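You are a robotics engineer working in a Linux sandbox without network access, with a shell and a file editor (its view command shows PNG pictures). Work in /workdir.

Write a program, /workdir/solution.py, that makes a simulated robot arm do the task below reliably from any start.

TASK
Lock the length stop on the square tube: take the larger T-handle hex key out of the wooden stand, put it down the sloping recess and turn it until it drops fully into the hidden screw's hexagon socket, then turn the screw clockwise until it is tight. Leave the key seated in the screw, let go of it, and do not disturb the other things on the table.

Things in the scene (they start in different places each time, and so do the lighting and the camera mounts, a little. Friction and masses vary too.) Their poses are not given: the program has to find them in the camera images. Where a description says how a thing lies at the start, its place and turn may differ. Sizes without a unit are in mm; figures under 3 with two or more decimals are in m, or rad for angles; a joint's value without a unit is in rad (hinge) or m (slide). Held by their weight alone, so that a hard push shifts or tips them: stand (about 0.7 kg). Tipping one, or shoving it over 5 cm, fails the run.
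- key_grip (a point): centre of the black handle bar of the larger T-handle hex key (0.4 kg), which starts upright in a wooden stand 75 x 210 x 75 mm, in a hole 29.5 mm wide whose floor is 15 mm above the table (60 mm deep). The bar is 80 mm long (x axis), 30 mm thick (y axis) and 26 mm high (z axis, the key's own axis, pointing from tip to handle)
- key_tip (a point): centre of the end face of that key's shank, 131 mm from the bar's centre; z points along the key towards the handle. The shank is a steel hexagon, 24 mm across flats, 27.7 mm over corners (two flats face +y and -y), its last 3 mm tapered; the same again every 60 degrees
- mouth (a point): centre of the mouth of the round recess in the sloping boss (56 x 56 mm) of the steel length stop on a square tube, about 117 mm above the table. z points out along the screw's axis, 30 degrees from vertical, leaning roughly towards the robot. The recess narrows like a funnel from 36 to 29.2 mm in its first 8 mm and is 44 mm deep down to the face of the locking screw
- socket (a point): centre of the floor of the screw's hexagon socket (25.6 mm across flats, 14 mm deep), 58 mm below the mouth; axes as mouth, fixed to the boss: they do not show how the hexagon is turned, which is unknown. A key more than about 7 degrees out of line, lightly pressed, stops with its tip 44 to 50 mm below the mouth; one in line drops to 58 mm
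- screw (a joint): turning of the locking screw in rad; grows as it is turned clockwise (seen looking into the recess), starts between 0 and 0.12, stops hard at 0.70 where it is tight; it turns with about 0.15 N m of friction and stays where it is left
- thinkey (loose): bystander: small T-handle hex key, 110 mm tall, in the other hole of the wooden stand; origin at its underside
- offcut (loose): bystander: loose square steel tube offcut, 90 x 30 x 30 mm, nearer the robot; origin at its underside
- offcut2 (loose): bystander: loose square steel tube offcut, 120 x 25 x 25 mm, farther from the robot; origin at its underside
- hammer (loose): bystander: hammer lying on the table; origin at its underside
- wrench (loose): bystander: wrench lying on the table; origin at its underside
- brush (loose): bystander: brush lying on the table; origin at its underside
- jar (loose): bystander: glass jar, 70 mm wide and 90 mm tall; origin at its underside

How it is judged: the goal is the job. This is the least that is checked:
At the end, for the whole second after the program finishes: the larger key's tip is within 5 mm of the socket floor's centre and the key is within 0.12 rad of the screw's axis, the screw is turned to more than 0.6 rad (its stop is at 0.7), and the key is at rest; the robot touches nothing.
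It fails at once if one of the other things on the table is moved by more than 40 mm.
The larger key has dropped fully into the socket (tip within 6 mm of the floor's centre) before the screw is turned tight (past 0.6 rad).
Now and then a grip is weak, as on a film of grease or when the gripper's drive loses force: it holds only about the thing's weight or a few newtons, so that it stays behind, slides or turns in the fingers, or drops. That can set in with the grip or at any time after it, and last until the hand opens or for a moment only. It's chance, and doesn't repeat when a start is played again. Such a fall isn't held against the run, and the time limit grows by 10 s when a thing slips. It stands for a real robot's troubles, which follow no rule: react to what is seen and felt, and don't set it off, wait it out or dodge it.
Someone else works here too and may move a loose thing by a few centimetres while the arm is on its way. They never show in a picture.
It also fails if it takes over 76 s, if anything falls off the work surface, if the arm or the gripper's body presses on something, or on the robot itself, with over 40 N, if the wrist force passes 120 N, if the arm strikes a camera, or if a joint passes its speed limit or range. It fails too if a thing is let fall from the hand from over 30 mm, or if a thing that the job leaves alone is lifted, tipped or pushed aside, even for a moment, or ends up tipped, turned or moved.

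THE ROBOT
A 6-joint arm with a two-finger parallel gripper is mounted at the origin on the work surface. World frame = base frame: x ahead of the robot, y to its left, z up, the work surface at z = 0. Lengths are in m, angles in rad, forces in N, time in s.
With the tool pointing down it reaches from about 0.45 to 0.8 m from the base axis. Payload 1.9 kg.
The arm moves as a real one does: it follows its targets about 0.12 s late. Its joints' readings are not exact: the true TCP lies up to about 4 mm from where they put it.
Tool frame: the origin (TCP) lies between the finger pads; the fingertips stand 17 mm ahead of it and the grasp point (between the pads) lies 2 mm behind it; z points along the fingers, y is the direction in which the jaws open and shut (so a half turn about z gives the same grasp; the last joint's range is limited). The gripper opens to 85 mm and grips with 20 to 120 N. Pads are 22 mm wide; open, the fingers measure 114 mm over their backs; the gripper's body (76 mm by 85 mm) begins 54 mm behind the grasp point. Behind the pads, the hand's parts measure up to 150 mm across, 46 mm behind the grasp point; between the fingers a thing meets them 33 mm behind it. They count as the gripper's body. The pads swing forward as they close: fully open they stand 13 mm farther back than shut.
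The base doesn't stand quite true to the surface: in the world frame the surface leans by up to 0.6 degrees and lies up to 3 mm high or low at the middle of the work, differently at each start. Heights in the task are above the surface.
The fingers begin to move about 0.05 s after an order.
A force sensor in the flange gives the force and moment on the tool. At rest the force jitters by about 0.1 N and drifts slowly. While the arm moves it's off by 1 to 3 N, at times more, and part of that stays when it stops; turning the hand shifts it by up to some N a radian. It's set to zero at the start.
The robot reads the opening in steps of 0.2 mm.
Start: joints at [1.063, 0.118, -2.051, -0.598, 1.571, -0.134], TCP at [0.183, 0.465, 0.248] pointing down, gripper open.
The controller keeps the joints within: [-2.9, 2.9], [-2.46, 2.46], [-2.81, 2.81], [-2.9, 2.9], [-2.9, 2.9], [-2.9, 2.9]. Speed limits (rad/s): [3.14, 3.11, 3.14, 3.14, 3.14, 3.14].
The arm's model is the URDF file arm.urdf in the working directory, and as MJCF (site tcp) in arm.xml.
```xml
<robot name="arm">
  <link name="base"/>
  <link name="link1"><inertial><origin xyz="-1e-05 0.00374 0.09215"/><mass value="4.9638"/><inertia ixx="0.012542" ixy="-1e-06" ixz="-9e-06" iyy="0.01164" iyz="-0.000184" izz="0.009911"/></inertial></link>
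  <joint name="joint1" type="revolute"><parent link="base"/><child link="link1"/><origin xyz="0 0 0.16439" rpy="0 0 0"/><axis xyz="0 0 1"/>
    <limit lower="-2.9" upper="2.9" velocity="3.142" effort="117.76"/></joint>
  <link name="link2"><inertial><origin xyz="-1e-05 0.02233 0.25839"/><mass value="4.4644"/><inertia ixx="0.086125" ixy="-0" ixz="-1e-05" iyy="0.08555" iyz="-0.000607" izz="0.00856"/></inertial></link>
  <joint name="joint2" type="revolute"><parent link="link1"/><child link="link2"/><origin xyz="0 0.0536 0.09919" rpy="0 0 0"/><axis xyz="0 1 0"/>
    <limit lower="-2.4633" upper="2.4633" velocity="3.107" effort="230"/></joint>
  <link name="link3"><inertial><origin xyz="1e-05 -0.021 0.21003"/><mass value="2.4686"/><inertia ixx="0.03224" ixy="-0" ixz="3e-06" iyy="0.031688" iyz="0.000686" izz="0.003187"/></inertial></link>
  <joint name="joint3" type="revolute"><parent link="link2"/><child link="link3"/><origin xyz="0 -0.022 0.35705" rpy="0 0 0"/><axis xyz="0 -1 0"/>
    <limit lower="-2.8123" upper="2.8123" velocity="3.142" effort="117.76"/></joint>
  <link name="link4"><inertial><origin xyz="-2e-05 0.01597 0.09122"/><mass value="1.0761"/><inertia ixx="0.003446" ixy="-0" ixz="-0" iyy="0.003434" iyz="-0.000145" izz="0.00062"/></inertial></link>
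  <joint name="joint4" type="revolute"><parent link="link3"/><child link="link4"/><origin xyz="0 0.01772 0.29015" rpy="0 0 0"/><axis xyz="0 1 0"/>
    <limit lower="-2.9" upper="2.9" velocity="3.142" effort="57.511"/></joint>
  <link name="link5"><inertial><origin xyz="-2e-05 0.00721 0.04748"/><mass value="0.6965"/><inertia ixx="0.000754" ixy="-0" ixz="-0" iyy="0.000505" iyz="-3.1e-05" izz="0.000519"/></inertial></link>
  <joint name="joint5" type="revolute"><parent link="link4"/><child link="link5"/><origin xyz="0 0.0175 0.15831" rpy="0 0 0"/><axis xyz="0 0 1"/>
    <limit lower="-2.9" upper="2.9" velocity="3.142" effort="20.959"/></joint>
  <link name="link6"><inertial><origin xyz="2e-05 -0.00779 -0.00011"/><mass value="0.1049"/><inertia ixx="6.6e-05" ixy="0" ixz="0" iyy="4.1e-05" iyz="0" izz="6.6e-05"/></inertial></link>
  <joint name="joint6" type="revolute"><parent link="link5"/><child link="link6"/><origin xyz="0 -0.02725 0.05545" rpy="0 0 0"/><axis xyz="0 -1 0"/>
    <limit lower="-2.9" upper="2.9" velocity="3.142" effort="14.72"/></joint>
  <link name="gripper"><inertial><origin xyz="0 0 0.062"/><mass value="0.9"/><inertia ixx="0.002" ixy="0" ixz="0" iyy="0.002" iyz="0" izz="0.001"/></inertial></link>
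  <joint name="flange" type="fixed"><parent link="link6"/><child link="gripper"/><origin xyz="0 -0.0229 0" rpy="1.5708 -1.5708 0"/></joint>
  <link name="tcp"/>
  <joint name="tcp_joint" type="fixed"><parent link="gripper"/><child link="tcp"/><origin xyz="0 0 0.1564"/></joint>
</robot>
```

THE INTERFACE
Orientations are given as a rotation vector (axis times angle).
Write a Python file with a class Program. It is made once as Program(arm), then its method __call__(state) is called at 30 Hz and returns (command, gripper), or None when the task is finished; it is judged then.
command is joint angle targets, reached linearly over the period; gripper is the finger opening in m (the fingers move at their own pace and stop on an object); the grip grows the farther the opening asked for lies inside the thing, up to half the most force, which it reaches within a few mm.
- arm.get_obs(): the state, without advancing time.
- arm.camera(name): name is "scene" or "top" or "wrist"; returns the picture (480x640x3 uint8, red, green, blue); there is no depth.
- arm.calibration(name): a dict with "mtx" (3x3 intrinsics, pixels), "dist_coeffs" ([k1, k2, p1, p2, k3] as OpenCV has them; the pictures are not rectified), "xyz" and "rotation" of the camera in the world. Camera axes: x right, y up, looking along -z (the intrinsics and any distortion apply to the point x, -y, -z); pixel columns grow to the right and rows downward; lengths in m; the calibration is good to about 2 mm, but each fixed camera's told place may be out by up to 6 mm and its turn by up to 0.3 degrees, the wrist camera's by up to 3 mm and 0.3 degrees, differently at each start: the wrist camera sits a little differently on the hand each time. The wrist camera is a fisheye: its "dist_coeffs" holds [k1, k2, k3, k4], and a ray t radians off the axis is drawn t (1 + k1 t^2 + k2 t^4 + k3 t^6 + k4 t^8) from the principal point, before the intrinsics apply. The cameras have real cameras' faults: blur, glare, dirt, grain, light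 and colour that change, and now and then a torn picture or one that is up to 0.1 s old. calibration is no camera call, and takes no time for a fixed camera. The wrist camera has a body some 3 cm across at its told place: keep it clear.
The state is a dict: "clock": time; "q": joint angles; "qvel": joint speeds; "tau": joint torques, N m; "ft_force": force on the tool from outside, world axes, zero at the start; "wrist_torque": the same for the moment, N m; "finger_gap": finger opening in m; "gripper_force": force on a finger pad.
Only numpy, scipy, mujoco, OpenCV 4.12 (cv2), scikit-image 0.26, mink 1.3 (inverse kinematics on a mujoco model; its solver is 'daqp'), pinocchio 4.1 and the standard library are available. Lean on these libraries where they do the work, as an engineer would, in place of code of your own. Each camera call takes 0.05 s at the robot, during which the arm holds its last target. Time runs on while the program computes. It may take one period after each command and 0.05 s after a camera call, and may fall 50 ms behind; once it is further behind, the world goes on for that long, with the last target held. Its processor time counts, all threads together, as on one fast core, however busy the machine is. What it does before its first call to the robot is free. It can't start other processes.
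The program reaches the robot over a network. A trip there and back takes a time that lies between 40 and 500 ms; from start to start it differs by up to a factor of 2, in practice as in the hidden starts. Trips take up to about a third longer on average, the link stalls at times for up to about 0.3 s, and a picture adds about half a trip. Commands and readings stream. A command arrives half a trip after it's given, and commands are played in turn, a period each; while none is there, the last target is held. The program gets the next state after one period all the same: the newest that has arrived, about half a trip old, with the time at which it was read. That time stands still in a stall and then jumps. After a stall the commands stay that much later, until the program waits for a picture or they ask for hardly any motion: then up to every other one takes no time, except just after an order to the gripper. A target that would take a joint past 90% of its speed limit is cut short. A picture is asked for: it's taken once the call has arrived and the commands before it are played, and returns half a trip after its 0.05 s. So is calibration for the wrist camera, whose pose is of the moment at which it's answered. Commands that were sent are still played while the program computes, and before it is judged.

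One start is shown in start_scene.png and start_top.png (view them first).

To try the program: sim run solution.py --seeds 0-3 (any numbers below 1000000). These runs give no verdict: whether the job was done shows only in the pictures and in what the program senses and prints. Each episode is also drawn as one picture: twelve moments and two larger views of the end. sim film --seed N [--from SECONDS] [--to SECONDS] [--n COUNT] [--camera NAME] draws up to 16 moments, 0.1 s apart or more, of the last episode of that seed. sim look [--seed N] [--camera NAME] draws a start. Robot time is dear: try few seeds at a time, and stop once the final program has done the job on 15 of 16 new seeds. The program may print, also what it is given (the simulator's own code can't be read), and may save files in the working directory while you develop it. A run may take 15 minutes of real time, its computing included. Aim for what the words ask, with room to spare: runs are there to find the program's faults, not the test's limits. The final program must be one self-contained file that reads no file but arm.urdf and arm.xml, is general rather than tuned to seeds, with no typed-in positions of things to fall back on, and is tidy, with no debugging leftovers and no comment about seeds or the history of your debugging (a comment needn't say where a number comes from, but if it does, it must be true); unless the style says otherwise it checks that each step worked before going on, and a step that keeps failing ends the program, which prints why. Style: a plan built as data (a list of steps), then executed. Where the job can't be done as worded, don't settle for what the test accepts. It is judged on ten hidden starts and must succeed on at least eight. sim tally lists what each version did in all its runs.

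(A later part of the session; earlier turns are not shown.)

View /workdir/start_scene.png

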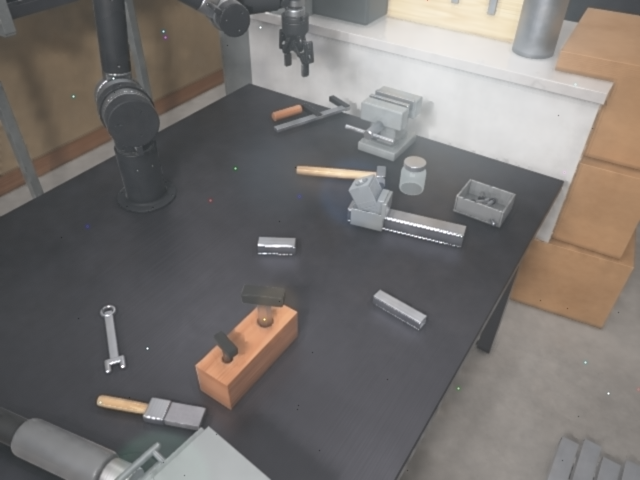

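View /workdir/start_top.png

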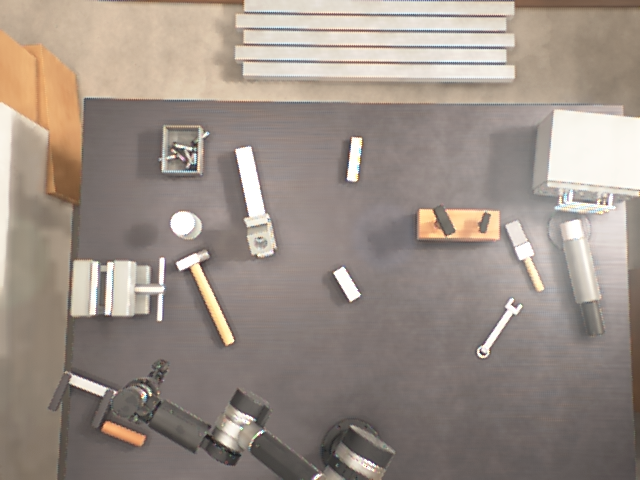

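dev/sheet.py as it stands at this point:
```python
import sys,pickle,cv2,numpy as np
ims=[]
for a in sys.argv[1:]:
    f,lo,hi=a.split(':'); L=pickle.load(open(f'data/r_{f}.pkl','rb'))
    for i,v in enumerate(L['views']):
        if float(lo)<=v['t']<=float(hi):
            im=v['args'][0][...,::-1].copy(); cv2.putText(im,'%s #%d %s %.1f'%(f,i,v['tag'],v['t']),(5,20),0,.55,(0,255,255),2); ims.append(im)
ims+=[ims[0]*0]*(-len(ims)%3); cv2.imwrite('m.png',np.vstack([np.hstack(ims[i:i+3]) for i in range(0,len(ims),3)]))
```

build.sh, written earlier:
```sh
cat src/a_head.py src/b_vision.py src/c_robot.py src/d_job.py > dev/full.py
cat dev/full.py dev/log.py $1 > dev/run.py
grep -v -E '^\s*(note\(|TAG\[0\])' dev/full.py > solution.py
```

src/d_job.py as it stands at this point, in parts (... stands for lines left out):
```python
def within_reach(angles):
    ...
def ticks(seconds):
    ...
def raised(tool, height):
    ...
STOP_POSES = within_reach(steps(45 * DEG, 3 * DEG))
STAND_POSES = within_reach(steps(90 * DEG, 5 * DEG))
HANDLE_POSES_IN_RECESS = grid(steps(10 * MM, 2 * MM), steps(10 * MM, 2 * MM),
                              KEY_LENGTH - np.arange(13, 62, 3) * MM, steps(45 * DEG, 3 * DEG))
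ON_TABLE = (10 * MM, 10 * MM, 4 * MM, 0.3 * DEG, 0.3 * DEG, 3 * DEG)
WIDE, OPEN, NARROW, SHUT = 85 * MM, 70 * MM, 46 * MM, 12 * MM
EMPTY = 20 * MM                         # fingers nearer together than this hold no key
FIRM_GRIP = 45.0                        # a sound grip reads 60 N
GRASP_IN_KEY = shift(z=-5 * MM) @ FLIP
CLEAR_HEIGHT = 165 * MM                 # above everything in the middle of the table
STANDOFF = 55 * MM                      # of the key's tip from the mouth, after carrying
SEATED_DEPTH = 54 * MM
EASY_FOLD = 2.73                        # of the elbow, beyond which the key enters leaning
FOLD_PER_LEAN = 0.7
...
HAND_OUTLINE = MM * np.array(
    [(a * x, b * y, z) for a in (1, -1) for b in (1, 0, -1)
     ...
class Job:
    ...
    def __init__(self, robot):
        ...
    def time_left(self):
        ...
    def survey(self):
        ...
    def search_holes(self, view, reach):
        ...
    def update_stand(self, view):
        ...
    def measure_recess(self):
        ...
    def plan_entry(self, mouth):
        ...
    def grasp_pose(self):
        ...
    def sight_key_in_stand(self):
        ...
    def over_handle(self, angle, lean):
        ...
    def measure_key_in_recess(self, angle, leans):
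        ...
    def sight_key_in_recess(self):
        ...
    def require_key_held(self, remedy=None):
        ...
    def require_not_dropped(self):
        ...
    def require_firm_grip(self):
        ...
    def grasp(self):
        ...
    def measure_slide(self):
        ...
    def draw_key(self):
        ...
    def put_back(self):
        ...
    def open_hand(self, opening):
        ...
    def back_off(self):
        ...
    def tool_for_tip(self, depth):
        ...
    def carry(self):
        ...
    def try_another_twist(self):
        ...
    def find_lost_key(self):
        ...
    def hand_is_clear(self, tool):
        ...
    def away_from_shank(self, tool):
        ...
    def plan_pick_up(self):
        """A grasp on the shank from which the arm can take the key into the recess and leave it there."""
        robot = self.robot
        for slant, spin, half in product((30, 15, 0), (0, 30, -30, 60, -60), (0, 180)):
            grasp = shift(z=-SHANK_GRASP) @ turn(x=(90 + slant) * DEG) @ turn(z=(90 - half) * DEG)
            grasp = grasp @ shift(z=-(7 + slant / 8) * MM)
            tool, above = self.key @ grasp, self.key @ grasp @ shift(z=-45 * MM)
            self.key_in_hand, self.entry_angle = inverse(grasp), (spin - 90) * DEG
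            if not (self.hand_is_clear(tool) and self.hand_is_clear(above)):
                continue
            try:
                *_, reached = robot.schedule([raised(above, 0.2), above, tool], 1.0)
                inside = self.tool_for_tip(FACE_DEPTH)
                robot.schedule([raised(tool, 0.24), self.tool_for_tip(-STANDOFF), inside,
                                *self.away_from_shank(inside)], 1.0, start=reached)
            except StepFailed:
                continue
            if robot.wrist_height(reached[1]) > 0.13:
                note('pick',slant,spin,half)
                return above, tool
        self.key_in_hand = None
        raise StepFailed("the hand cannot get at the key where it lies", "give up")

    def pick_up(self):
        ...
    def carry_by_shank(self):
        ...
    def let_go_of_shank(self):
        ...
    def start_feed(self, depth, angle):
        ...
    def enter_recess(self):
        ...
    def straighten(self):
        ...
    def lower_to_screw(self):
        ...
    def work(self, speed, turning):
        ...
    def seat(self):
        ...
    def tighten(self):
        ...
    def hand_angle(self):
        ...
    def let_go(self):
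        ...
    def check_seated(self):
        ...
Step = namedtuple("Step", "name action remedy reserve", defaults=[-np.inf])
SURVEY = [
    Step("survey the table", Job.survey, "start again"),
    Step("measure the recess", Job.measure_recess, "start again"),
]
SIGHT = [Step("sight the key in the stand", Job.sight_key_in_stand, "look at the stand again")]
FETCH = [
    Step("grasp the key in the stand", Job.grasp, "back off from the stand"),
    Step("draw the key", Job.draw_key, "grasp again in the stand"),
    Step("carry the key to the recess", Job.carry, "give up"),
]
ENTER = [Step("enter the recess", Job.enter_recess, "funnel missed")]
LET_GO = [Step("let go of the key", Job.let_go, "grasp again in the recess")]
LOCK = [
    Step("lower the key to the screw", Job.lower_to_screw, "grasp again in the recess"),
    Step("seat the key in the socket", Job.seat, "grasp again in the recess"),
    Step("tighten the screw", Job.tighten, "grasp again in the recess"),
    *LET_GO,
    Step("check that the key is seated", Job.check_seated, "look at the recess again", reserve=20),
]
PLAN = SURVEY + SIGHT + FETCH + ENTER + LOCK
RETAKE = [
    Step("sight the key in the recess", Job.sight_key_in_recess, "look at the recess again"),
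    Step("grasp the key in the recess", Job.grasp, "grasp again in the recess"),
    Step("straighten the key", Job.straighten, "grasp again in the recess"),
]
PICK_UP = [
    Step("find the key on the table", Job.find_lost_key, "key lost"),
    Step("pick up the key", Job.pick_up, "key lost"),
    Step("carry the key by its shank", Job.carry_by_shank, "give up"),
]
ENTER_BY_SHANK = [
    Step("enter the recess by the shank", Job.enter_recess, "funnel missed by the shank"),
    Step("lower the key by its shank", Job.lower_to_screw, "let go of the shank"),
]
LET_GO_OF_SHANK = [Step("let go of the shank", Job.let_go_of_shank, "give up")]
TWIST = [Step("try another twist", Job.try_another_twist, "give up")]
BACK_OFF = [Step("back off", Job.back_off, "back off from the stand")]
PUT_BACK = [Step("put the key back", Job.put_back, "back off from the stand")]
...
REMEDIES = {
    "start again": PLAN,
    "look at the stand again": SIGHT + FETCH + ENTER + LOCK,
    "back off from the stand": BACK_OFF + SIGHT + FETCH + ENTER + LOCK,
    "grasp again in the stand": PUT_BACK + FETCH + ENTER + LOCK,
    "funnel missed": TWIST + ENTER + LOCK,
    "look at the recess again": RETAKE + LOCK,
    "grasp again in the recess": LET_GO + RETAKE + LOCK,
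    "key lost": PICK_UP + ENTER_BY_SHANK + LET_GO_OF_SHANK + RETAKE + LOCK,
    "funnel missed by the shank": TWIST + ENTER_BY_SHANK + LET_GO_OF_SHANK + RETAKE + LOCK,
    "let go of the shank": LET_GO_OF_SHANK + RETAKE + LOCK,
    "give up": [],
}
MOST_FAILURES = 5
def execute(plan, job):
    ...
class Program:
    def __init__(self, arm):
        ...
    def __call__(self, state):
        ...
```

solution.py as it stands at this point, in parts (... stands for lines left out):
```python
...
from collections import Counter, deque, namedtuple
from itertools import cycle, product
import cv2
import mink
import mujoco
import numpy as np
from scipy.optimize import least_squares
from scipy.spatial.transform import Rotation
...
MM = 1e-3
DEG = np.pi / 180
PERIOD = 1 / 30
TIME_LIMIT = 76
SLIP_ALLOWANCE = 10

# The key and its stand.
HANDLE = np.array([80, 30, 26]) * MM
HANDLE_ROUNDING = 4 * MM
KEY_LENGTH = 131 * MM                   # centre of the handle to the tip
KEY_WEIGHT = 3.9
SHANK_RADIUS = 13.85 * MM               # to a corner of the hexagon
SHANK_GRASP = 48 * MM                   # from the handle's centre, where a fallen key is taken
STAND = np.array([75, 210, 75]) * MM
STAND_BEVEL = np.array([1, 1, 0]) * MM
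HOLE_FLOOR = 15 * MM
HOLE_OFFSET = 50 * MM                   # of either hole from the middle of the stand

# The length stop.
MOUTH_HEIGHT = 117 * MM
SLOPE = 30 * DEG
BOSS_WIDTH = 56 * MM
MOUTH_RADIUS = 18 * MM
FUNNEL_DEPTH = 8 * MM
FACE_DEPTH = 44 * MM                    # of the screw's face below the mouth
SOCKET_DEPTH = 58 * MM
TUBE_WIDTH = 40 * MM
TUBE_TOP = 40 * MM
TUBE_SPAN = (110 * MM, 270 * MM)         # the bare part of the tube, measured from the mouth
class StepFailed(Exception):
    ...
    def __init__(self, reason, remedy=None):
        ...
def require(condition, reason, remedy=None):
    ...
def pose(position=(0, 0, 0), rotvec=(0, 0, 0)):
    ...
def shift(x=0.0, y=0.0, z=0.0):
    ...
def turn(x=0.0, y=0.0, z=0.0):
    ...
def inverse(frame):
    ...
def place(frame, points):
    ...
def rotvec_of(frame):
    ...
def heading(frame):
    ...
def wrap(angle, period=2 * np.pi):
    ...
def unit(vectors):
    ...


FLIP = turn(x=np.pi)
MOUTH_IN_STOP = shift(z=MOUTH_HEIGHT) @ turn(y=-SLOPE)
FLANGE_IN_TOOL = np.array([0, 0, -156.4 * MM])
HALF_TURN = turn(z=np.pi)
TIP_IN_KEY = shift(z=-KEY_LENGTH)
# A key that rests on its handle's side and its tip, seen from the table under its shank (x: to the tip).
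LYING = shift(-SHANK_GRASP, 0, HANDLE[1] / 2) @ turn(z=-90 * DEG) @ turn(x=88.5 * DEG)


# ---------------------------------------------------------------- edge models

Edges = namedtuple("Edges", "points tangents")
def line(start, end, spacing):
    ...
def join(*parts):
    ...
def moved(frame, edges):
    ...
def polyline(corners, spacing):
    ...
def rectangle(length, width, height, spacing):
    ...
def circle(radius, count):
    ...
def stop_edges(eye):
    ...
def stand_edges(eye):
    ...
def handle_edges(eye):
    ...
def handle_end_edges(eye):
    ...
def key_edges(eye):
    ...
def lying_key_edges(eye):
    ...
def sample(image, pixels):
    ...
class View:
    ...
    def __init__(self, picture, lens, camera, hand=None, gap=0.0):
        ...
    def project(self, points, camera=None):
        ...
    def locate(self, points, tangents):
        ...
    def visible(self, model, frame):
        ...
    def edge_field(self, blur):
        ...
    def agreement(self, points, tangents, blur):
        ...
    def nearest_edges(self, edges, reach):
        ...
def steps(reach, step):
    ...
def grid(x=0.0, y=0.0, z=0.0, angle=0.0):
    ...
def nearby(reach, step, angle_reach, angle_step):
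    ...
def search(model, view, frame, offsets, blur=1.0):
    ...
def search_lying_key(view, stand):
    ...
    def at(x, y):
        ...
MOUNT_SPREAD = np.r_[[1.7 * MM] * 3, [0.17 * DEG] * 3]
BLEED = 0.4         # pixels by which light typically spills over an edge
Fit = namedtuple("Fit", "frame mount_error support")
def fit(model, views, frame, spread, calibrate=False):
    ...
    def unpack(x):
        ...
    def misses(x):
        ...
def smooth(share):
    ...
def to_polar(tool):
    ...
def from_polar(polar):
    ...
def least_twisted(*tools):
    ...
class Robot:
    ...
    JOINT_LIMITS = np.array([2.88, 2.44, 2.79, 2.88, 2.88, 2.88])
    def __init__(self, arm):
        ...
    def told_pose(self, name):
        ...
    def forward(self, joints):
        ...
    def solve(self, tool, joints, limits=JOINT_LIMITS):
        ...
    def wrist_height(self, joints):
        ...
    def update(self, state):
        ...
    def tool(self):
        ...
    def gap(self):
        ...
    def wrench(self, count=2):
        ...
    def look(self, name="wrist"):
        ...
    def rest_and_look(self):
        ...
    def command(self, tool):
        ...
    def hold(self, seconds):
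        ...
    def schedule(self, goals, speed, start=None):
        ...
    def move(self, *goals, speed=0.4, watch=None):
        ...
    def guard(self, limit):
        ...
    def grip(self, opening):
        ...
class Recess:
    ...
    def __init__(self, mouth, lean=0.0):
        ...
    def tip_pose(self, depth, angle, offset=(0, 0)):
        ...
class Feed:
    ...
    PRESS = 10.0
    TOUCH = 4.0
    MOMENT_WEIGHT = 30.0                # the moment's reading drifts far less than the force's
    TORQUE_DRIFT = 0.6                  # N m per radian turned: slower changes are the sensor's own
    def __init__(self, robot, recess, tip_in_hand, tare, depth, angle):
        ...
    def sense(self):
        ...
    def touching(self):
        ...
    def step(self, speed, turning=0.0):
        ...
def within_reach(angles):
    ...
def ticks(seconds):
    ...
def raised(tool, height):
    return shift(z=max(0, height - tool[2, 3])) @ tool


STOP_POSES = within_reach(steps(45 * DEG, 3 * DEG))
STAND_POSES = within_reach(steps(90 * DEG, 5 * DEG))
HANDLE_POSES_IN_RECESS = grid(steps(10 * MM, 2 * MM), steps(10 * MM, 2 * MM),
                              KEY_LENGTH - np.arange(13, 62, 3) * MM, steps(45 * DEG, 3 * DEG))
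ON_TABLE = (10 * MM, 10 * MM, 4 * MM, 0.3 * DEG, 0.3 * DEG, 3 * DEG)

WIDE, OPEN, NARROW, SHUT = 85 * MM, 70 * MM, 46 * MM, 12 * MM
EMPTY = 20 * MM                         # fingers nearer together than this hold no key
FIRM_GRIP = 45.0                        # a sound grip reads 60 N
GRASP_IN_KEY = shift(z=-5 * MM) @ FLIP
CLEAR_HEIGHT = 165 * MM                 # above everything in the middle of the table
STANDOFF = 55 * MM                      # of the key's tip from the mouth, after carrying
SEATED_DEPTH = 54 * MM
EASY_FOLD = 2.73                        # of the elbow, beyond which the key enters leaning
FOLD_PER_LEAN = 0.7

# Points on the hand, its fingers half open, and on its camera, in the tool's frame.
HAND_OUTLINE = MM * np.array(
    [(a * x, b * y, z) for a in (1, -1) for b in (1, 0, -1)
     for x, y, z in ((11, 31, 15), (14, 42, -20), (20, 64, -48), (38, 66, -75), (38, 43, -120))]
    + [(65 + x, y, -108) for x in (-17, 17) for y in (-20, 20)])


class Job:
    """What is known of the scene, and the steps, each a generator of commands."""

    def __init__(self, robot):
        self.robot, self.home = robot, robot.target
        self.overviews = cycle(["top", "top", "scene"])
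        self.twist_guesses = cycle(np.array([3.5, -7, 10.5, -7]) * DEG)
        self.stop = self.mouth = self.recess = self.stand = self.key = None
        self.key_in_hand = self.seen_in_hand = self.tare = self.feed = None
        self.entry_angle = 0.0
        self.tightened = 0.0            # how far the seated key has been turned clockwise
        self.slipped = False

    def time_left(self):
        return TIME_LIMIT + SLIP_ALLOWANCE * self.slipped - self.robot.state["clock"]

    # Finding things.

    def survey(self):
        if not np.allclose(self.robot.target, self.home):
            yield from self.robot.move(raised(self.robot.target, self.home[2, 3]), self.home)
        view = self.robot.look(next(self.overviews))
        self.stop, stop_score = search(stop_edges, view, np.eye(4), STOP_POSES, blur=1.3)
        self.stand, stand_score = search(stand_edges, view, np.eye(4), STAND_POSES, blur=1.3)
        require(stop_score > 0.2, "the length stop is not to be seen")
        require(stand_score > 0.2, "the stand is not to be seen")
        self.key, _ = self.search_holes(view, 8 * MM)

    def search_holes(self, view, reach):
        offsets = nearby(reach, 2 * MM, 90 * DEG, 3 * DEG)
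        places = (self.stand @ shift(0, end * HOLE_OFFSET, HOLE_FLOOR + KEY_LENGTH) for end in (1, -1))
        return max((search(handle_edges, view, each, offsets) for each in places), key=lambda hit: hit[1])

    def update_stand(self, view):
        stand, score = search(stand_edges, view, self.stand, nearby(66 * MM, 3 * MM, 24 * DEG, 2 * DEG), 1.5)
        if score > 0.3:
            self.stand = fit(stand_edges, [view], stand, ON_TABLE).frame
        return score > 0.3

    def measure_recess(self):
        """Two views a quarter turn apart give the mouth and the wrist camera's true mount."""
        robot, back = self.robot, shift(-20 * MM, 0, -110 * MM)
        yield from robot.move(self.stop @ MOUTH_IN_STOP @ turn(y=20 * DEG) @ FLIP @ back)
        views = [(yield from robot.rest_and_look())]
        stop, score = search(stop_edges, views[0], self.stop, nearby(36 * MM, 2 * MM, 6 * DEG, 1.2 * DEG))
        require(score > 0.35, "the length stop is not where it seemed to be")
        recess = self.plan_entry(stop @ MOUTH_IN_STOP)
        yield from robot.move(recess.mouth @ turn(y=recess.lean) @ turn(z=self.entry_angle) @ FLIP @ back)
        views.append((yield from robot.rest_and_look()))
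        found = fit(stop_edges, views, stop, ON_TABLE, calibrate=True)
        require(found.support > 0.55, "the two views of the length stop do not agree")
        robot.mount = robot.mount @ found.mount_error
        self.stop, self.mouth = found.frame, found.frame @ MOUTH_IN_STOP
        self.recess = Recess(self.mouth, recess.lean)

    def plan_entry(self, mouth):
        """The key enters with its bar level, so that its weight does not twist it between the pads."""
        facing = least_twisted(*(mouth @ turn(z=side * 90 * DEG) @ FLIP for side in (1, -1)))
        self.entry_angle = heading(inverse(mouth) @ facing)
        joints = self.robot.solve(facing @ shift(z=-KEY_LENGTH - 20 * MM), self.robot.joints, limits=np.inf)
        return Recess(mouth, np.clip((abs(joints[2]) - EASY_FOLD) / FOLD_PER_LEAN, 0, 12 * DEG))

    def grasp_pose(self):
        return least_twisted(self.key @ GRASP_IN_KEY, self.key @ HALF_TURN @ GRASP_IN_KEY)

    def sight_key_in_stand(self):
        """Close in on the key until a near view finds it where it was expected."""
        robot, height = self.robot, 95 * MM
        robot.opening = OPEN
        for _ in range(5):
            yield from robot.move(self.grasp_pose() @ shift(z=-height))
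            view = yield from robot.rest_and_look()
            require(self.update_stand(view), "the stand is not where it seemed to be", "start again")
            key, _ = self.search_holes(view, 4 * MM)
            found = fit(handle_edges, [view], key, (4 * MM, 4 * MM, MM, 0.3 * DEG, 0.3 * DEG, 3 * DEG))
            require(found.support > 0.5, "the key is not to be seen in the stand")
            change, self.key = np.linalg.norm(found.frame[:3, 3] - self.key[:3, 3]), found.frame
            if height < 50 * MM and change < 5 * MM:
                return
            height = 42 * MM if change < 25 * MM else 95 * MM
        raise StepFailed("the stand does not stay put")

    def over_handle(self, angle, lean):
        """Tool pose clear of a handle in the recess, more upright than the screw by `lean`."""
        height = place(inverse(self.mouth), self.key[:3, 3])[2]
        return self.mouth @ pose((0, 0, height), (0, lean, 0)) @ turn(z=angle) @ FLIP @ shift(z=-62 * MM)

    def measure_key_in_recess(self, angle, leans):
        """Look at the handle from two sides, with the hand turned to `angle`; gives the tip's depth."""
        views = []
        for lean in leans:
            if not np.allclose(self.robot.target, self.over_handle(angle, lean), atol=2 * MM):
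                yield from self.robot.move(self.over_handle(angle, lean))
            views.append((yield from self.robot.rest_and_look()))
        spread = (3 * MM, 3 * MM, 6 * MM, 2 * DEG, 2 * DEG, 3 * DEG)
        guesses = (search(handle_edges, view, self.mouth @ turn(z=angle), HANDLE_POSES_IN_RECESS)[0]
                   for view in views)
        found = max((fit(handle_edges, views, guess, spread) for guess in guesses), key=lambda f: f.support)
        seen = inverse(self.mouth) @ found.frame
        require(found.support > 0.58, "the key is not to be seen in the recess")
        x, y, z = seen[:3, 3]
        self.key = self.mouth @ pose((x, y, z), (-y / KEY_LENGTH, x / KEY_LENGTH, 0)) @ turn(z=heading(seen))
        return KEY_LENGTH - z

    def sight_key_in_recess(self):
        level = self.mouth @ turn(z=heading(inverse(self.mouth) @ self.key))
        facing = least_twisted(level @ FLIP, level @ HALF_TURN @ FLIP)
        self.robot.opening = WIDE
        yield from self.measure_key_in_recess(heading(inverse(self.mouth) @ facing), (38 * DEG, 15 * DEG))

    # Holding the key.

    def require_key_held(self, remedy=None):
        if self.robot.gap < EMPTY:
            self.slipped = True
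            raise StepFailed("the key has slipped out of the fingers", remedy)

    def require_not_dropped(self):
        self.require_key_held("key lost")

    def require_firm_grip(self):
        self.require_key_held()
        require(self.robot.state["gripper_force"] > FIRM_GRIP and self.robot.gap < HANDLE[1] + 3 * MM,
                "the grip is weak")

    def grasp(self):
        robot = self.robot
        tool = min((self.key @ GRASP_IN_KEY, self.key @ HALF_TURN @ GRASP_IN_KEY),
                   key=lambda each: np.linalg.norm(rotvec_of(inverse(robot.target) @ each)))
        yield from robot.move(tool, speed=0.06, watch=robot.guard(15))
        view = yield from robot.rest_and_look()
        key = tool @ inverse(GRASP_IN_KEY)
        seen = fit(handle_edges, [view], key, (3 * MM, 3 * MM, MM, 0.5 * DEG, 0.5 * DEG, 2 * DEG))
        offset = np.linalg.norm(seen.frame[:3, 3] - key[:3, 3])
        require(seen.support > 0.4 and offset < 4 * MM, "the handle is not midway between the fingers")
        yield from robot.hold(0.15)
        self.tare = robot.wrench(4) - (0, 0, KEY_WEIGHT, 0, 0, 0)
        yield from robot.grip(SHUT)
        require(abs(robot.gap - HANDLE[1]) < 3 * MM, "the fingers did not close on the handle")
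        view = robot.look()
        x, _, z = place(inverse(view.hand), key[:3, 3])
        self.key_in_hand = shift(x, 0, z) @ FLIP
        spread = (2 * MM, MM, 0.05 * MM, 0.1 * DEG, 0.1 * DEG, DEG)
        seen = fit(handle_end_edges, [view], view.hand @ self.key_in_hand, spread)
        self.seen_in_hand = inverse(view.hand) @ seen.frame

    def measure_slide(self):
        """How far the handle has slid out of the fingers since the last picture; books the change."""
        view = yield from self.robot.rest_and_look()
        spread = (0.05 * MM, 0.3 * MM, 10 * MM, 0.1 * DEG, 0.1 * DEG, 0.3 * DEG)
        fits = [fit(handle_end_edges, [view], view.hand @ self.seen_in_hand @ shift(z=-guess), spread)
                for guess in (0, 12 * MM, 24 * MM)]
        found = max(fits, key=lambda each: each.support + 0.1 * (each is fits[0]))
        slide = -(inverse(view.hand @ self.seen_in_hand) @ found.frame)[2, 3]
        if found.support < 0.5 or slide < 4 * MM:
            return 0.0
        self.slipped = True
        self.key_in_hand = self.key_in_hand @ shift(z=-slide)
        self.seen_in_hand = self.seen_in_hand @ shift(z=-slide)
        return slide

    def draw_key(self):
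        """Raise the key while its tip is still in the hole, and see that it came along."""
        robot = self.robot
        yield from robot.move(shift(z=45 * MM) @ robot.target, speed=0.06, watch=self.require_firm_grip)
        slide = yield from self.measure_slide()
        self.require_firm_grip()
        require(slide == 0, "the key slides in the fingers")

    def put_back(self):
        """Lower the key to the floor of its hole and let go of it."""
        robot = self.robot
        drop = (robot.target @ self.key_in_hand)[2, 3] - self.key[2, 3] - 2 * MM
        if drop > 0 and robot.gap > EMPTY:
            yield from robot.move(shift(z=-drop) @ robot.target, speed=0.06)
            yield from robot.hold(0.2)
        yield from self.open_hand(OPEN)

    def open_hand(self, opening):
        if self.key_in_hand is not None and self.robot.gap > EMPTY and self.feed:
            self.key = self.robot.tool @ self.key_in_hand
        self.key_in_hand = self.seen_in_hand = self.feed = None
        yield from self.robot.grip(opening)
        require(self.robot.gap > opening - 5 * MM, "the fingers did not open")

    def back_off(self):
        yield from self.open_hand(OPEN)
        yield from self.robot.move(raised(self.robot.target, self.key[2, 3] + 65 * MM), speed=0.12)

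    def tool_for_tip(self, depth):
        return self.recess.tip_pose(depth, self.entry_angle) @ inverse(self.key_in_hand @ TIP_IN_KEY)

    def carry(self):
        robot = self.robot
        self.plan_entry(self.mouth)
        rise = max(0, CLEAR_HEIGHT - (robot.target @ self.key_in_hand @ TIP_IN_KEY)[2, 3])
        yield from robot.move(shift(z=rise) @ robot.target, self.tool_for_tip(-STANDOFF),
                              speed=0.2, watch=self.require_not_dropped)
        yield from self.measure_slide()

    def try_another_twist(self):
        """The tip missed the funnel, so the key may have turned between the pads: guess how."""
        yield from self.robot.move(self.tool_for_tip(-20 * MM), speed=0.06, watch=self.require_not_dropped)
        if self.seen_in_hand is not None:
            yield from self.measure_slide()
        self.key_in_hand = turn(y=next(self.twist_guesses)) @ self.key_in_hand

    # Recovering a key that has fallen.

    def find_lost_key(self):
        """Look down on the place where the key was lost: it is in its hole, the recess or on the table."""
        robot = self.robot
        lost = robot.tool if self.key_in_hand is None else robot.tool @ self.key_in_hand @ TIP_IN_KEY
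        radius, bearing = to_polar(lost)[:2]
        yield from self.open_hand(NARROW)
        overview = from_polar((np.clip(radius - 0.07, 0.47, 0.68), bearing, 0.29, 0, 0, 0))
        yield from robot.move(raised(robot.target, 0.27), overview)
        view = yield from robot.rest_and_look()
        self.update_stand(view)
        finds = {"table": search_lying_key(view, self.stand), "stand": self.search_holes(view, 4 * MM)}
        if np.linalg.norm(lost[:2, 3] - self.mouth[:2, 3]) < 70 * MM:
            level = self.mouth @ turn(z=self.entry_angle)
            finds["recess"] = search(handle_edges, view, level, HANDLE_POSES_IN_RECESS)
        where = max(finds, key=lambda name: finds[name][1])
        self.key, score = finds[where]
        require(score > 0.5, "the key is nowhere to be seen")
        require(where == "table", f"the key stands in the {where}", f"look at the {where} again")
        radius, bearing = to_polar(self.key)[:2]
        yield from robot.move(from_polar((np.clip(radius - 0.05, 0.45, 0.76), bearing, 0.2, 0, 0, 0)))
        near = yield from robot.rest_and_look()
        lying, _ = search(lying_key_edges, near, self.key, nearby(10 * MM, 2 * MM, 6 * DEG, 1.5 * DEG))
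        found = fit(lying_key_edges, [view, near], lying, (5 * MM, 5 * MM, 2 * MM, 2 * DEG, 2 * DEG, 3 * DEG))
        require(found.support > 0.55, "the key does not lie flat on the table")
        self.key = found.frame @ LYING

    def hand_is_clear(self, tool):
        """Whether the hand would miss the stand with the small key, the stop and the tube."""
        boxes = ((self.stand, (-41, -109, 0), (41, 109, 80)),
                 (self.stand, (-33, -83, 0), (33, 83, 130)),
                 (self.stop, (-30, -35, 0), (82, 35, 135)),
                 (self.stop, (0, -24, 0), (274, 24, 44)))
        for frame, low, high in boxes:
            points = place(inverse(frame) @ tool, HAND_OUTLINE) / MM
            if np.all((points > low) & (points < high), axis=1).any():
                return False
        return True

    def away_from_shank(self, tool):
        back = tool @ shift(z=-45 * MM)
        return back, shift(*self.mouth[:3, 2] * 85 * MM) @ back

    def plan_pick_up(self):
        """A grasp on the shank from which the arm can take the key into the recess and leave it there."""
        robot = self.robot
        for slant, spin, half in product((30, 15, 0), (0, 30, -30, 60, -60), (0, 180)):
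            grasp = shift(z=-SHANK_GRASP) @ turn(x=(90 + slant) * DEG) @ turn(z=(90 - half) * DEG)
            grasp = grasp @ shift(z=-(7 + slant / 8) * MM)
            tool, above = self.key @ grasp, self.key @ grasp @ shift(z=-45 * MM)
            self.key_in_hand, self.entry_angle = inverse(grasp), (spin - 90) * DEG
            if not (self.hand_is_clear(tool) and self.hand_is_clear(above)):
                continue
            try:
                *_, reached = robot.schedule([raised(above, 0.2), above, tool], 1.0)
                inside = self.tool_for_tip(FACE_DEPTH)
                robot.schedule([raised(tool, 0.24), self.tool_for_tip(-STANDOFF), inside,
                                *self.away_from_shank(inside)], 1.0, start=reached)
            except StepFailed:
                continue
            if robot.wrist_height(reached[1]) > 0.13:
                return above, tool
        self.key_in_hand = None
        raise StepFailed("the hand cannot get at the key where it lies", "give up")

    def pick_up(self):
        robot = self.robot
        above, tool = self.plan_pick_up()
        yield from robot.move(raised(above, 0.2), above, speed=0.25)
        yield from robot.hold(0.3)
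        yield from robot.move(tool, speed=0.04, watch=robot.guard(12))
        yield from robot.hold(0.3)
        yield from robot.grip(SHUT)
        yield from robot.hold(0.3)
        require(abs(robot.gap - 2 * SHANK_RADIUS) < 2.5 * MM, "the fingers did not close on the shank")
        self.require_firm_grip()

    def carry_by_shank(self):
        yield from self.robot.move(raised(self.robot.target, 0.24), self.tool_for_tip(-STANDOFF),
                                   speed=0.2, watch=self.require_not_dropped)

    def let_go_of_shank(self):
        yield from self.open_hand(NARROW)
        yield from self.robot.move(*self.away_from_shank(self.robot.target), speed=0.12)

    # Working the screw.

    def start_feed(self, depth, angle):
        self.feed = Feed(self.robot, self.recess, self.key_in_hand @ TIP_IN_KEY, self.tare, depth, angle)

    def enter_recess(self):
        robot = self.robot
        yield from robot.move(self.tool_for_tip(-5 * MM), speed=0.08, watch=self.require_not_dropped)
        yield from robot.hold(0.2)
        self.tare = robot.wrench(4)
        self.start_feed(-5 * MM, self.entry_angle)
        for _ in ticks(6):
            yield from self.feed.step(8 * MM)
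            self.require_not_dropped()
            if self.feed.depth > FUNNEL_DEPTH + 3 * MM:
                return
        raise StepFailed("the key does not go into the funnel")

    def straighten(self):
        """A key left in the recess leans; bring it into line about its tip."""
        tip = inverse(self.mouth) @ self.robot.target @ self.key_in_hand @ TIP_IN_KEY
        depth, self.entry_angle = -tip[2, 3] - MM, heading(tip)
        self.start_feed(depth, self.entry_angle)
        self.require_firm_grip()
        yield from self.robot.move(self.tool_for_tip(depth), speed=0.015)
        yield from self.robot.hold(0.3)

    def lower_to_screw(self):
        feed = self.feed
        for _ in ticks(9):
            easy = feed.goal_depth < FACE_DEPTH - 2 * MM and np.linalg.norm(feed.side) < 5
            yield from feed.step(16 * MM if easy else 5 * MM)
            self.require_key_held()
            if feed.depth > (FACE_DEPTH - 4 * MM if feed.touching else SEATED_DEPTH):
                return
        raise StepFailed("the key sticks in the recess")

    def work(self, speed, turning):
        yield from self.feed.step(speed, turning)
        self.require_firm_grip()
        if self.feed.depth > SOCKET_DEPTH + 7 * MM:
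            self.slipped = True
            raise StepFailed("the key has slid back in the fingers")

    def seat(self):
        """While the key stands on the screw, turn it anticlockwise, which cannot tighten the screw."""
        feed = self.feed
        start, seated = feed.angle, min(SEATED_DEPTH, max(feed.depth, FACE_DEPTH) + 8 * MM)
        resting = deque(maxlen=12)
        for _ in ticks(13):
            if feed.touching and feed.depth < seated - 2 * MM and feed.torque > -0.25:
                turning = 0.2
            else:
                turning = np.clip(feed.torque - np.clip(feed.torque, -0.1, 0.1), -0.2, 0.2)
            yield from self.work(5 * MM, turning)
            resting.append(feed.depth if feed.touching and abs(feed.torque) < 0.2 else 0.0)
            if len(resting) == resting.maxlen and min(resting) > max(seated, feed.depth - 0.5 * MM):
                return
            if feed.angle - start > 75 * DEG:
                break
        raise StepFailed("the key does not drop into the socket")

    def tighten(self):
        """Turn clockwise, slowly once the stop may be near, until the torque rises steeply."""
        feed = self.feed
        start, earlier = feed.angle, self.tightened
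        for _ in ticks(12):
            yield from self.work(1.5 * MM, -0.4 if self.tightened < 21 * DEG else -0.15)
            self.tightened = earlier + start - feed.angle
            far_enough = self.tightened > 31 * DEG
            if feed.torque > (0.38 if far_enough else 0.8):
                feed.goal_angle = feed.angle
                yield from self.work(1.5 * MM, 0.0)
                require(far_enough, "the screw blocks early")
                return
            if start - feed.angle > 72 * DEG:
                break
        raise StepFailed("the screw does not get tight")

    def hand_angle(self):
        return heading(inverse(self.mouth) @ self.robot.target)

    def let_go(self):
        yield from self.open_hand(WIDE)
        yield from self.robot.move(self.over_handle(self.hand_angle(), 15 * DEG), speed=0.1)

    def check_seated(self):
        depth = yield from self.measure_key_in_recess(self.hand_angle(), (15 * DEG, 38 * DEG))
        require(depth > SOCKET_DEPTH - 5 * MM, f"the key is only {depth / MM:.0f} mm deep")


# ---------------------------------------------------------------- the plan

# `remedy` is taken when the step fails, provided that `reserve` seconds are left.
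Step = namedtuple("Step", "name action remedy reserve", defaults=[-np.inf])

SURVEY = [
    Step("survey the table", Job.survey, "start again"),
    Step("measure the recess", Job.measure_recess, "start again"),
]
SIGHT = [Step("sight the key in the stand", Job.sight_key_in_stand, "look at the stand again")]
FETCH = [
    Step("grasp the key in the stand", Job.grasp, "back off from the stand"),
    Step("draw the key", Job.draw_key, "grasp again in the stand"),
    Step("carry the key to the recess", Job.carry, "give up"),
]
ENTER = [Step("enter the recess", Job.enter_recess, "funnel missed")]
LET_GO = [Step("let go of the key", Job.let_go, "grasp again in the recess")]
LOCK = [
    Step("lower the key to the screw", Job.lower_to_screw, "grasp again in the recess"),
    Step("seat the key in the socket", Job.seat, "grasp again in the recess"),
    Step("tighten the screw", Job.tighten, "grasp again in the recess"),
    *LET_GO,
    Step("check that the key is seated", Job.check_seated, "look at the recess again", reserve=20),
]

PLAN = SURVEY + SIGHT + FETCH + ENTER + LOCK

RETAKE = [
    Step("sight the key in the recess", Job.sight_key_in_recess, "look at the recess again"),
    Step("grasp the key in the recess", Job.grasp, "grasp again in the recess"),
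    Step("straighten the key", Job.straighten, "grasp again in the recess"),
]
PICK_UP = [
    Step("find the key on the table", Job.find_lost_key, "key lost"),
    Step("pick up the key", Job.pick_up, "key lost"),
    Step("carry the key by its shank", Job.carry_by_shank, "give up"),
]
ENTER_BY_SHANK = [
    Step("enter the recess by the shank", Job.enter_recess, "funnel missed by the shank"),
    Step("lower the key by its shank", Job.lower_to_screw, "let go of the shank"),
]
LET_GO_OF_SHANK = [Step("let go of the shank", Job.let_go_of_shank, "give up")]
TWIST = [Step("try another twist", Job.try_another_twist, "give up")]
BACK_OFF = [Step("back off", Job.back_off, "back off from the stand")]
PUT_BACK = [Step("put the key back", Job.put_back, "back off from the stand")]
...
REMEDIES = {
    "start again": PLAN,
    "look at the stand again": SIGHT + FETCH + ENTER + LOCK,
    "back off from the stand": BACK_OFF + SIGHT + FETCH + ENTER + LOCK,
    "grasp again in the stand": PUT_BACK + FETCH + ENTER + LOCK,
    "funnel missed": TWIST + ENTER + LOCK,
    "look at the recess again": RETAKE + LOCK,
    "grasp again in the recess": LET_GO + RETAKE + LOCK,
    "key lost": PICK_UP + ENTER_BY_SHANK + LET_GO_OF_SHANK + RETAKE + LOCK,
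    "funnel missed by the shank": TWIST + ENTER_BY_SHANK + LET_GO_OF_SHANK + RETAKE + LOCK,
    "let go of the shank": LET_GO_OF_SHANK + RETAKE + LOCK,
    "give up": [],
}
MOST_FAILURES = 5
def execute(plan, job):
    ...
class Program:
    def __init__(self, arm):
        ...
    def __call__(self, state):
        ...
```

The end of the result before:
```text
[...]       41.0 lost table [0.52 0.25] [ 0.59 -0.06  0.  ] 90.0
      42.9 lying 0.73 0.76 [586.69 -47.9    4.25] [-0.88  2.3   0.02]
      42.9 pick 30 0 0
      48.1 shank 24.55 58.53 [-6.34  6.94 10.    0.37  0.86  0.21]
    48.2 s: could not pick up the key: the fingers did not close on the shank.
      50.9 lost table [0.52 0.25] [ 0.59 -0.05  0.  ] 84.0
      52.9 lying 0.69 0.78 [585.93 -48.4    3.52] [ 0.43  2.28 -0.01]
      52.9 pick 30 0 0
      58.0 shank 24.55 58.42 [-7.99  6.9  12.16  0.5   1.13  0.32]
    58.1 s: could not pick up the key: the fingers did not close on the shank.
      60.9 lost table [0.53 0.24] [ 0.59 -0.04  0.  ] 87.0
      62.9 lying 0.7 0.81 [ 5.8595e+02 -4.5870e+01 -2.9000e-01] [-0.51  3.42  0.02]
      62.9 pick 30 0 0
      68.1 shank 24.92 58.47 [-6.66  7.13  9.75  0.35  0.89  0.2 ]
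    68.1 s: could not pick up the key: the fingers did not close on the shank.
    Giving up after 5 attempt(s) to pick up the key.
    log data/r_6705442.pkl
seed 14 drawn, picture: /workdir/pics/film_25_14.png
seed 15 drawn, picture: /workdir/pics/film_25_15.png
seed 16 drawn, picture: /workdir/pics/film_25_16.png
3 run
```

```bash
cd /workdir; sim film --seed 16 --from 26.5 --to 29.2 --n 8 --camera wrist; python dev/sheet.py 6669485:19:23 6705442:22:24; python - <<'E'
import pickle,numpy as np
np.set_printoptions(precision=1,suppress=True,linewidth=200)
L=pickle.load(open('data/r_6705442.pkl','rb')); t=np.array(L['t'])
for i in np.where((t>26.3)&(t<28.3))[0][::3]: print(round(t[i],2),round(L['gap'][i]*1e3,1),round(L['gf'][i]),L['w'][i])
E
ls -t pics | head -1
```

View /workdir/m.png

```text
picture: /workdir/pics/part_0_16.png
26.34 45.9 0 [-1.2  9.2  2.2  0.1  0.1 -0.1]
26.41 45.9 0 [-2.3  9.2  2.   0.1  0.1 -0.1]
26.54 45.9 0 [-2.   8.9  2.2  0.1  0.1 -0.1]
26.62 45.9 0 [-1.9  9.3  2.4  0.1  0.1 -0.1]
26.72 45.9 0 [-1.9  9.4  2.3  0.1  0.1 -0.1]
26.83 45.9 0 [-1.2  9.1  2.7  0.1  0.1 -0.1]
26.94 45.9 0 [-1.8  8.7  2.7  0.1  0.1 -0.1]
27.02 45.9 0 [-1.9  9.2  2.4  0.1  0.1 -0.1]
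27.12 45.9 0 [-1.8  9.1  2.7  0.1  0.1 -0.1]
27.24 45.9 0 [-2.1  8.7  2.8  0.1  0.1 -0.1]
27.33 45.9 0 [-2.3  9.1  2.9  0.1  0.1 -0.1]
27.43 45.9 0 [-2.3  9.   2.8  0.1  0.1 -0.1]
27.53 40.2 0 [-2.   8.8  2.5  0.1  0.1 -0.1]
27.62 26.6 15 [-8.7  7.5  9.8  0.5  1.4  0.5]
27.72 24.9 58 [-7.4  7.  11.1  0.5  1.   0.3]
27.84 24.9 58 [-7.3  6.6 11.   0.4  1.   0.3]
27.9 24.9 58 [-7.3  6.8 11.2  0.4  1.   0.3]
28.04 24.9 58 [-7.2  7.  11.1  0.4  1.   0.3]
28.14 24.9 58 [-7.5  6.9 11.1  0.4  1.   0.3]
28.24 24.9 58 [-7.2  6.9 10.9  0.4  1.   0.3]
28.28 24.9 58 [-7.2  6.7 11.1  0.4  1.   0.3]
part_0_16.png
```

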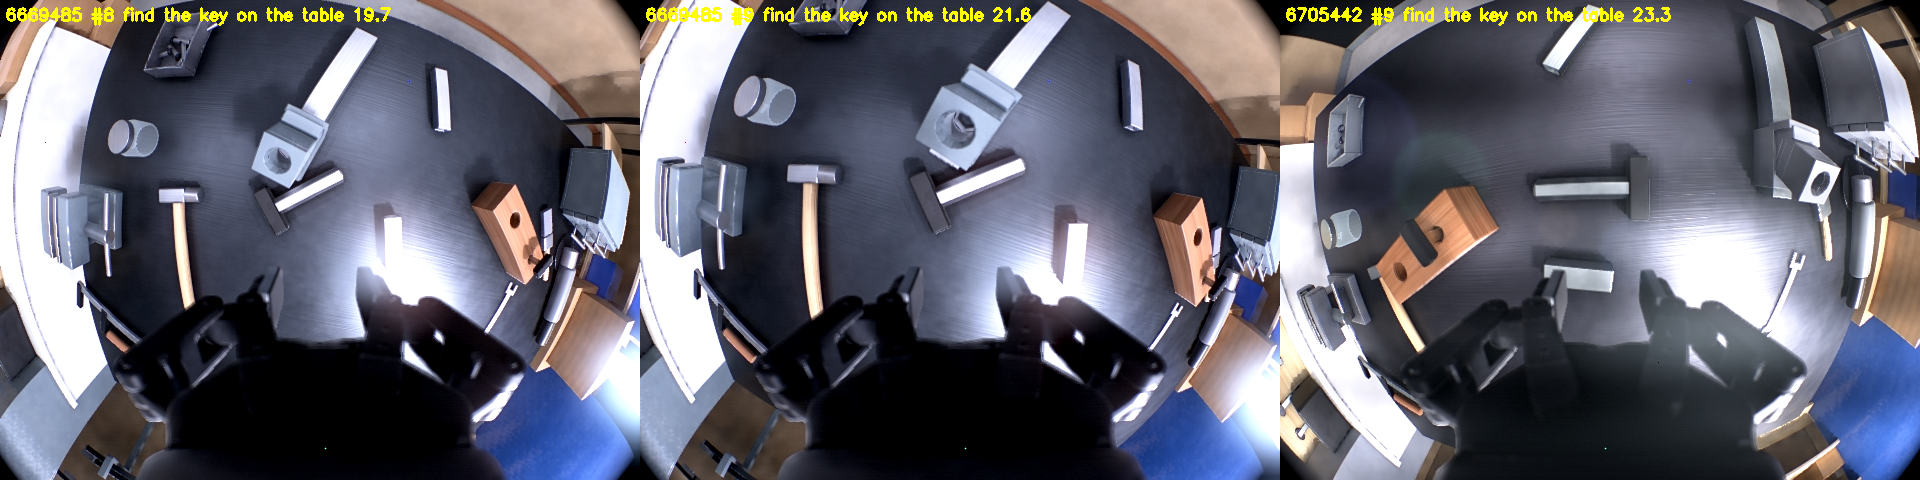

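```bash
cd /workdir; python - <<'E'
exec(open('dev/ed.py').read())
sub(D,"abs(robot.gap - 2 * SHANK_RADIUS) < 2.5 * MM,","22 * MM < robot.gap < 29 * MM,")
sub(D,"(5 * MM, 5 * MM, 2 * MM, 2 * DEG, 2 * DEG, 3 * DEG))","(5 * MM, 5 * MM, 0.3 * MM, 0.1 * DEG, 0.1 * DEG, 3 * DEG))")
sub(D,"""        for slant, spin, half in product((30, 15, 0), (0, 30, -30, 60, -60), (0, 180)):
            grasp = shift(z=-SHANK_GRASP) @""","""        for along, slant, spin, half in product((48, 64, 80), (30, 15, 0), (0, 30, -30, 60, -60), (0, 180)):
            grasp = shift(z=-along * MM) @""")
sub(D,"note('pick',slant","note('pick',along,slant")
sub(D,"inside = self.tool_for_tip(FACE_DEPTH)","inside = self.tool_for_tip(RELEASE_DEPTH)")
sub(D,"SEATED_DEPTH = 54 * MM\n","RELEASE_DEPTH = 32 * MM                 # at which a key held by its shank is left in the recess\nSEATED_DEPTH = 54 * MM\n")
sub(D,'''    def let_go_of_shank(self):
''','''    def lower_by_shank(self):
        feed = self.feed
        for _ in ticks(5):
            yield from feed.step(12 * MM)
            self.require_key_held()
            if feed.goal_depth > RELEASE_DEPTH:
                return
        raise StepFailed("the key sticks in the recess")

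    def let_go_of_shank(self):
        yield from self.robot.hold(0.2)
''')
sub(D,'"lower the key by its shank", Job.lower_to_screw','"lower the key by its shank", Job.lower_by_shank')
for f in (A,B):
    s=open(f).read().replace("SHANK_GRASP = 48 * MM                   # from the handle's centre, where a fallen key is taken","KEY_MIDDLE = 48 * MM                    # from the handle's centre").replace("SHANK_GRASP","KEY_MIDDLE"); open(f,'w').write(s)
sub(A,"seen from the table under its shank","seen from the table under its middle")
E
sh build.sh dev/drop.py; sim run dev/run.py --seeds 14-16 | grep -v -E "between|held|survey| key [01]| stand [01]"
```

```text
seed 14: ran (61.86 s, 2.11 s of it while the program computed)
  peaks (forces smoothed over 0.04 s; joint_speed as a share of its limit): {'wrist_N': 24.67, 'joint_speed': 0.66}
  printed:
      6.5 recess 0.95 0.98 [-0.35 -1.42 -0.67] [ 5.4645e+02 -2.4765e+02 -3.0000e-01] 0.0
      14.8 slide 0.34 [0.96 0.96 0.48] 59.62
    forced drop at tick 60 17.1667
    18.0 s: could not carry the key to the recess: the key has slipped out of the fingers.
      20.3 lost table [0.66 0.37] [ 0.57 -0.14 -0.  ] 44.0
      22.3 lying 0.65 0.72 [ 568.74 -138.62   -3.05] [ 0.01 -0.01  0.  ]
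      22.3 pick 80 0 30 0
      27.9 shank 25.11 58.66 [ 2.12  4.86  2.44  0.62 -0.26  0.01]
      44.1 in recess 0.93 [-6.84  1.36 69.04] -46.44
      49.6 contact 61.72 [-0.  0.]
      50.7 seated 62.09 0.1 [-1.11  0.72]
      55.7 tight 57.09 61.94 0.4
      59.8 in recess 0.78 [-3.79  1.22 70.41] -96.8
    Done: the screw is tight and the key is seated.
    log data/r_6803552.pkl
seed 15: ran (24.54 s, 2.01 s of it while the program computed)
  peaks (forces smoothed over 0.04 s; joint_speed as a share of its limit): {'wrist_N': 5.32, 'joint_speed': 0.54}
  printed:
      5.3 recess 0.93 0.81 [-0.33 -3.38 -1.51] [591.55 196.29   0.93] 0.0
      15.2 slide -0.45 [0.44 0.48 0.52] 59.42
    forced drop at tick 62 17.575
    18.2 s: could not carry the key to the recess: the key has slipped out of the fingers.
      20.8 lost table [0.71 0.47 0.23] [ 0.53  0.19 -0.01] -57.0
      22.7 lying 0.77 0.77 [531.49 192.23  -6.34] [-0.01 -0.01 -0.  ]
    23.1 s: could not pick up the key: the hand cannot get at the key where it lies.
    Giving up after 1 attempt(s) to pick up the key.
    log data/r_6756935.pkl
seed 16: ran (69.64 s, 1.69 s of it while the program computed)
  peaks (forces smoothed over 0.04 s; joint_speed as a share of its limit): {'wrist_N': 21.05, 'joint_speed': 0.56}
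  printed:
      7.0 recess 0.95 0.98 [ 0.37 -2.18 -0.6 ] [ 594.45 -305.93    2.82] 0.0
      15.6 slide 0.37 [1.   1.   0.32] 59.42
    forced drop at tick 57 18.0667
    18.8 s: could not carry the key to the recess: the key has slipped out of the fingers.
      21.4 lost table [0.63 0.39] [ 0.57 -0.11  0.01] 77.5
      23.4 lying 0.68 0.76 [ 569.99 -109.32    6.58] [-0.    0.01  0.  ]
      23.4 pick 48 30 0 0
      28.6 shank 23.99 58.45 [-6.12  7.84 10.65  0.5   0.86  0.3 ]
    38.5 s: could not enter the recess by the shank: the key does not go into the funnel.
    45.9 s: could not enter the recess by the shank: the key does not go into the funnel.
    53.3 s: could not enter the recess by the shank: the key does not go into the funnel.
    60.6 s: could not enter the recess by the shank: the key does not go into the funnel.
    68.1 s: could not enter the recess by the shank: the key does not go into the funnel.
    Giving up after 5 attempt(s) to enter the recess by the shank.
    log data/r_6804202.pkl
seed 14 drawn, picture: /workdir/pics/film_28_14.png
seed 15 drawn, picture: /workdir/pics/film_28_15.png
seed 16 drawn, picture: /workdir/pics/film_28_16.png
3 run
```

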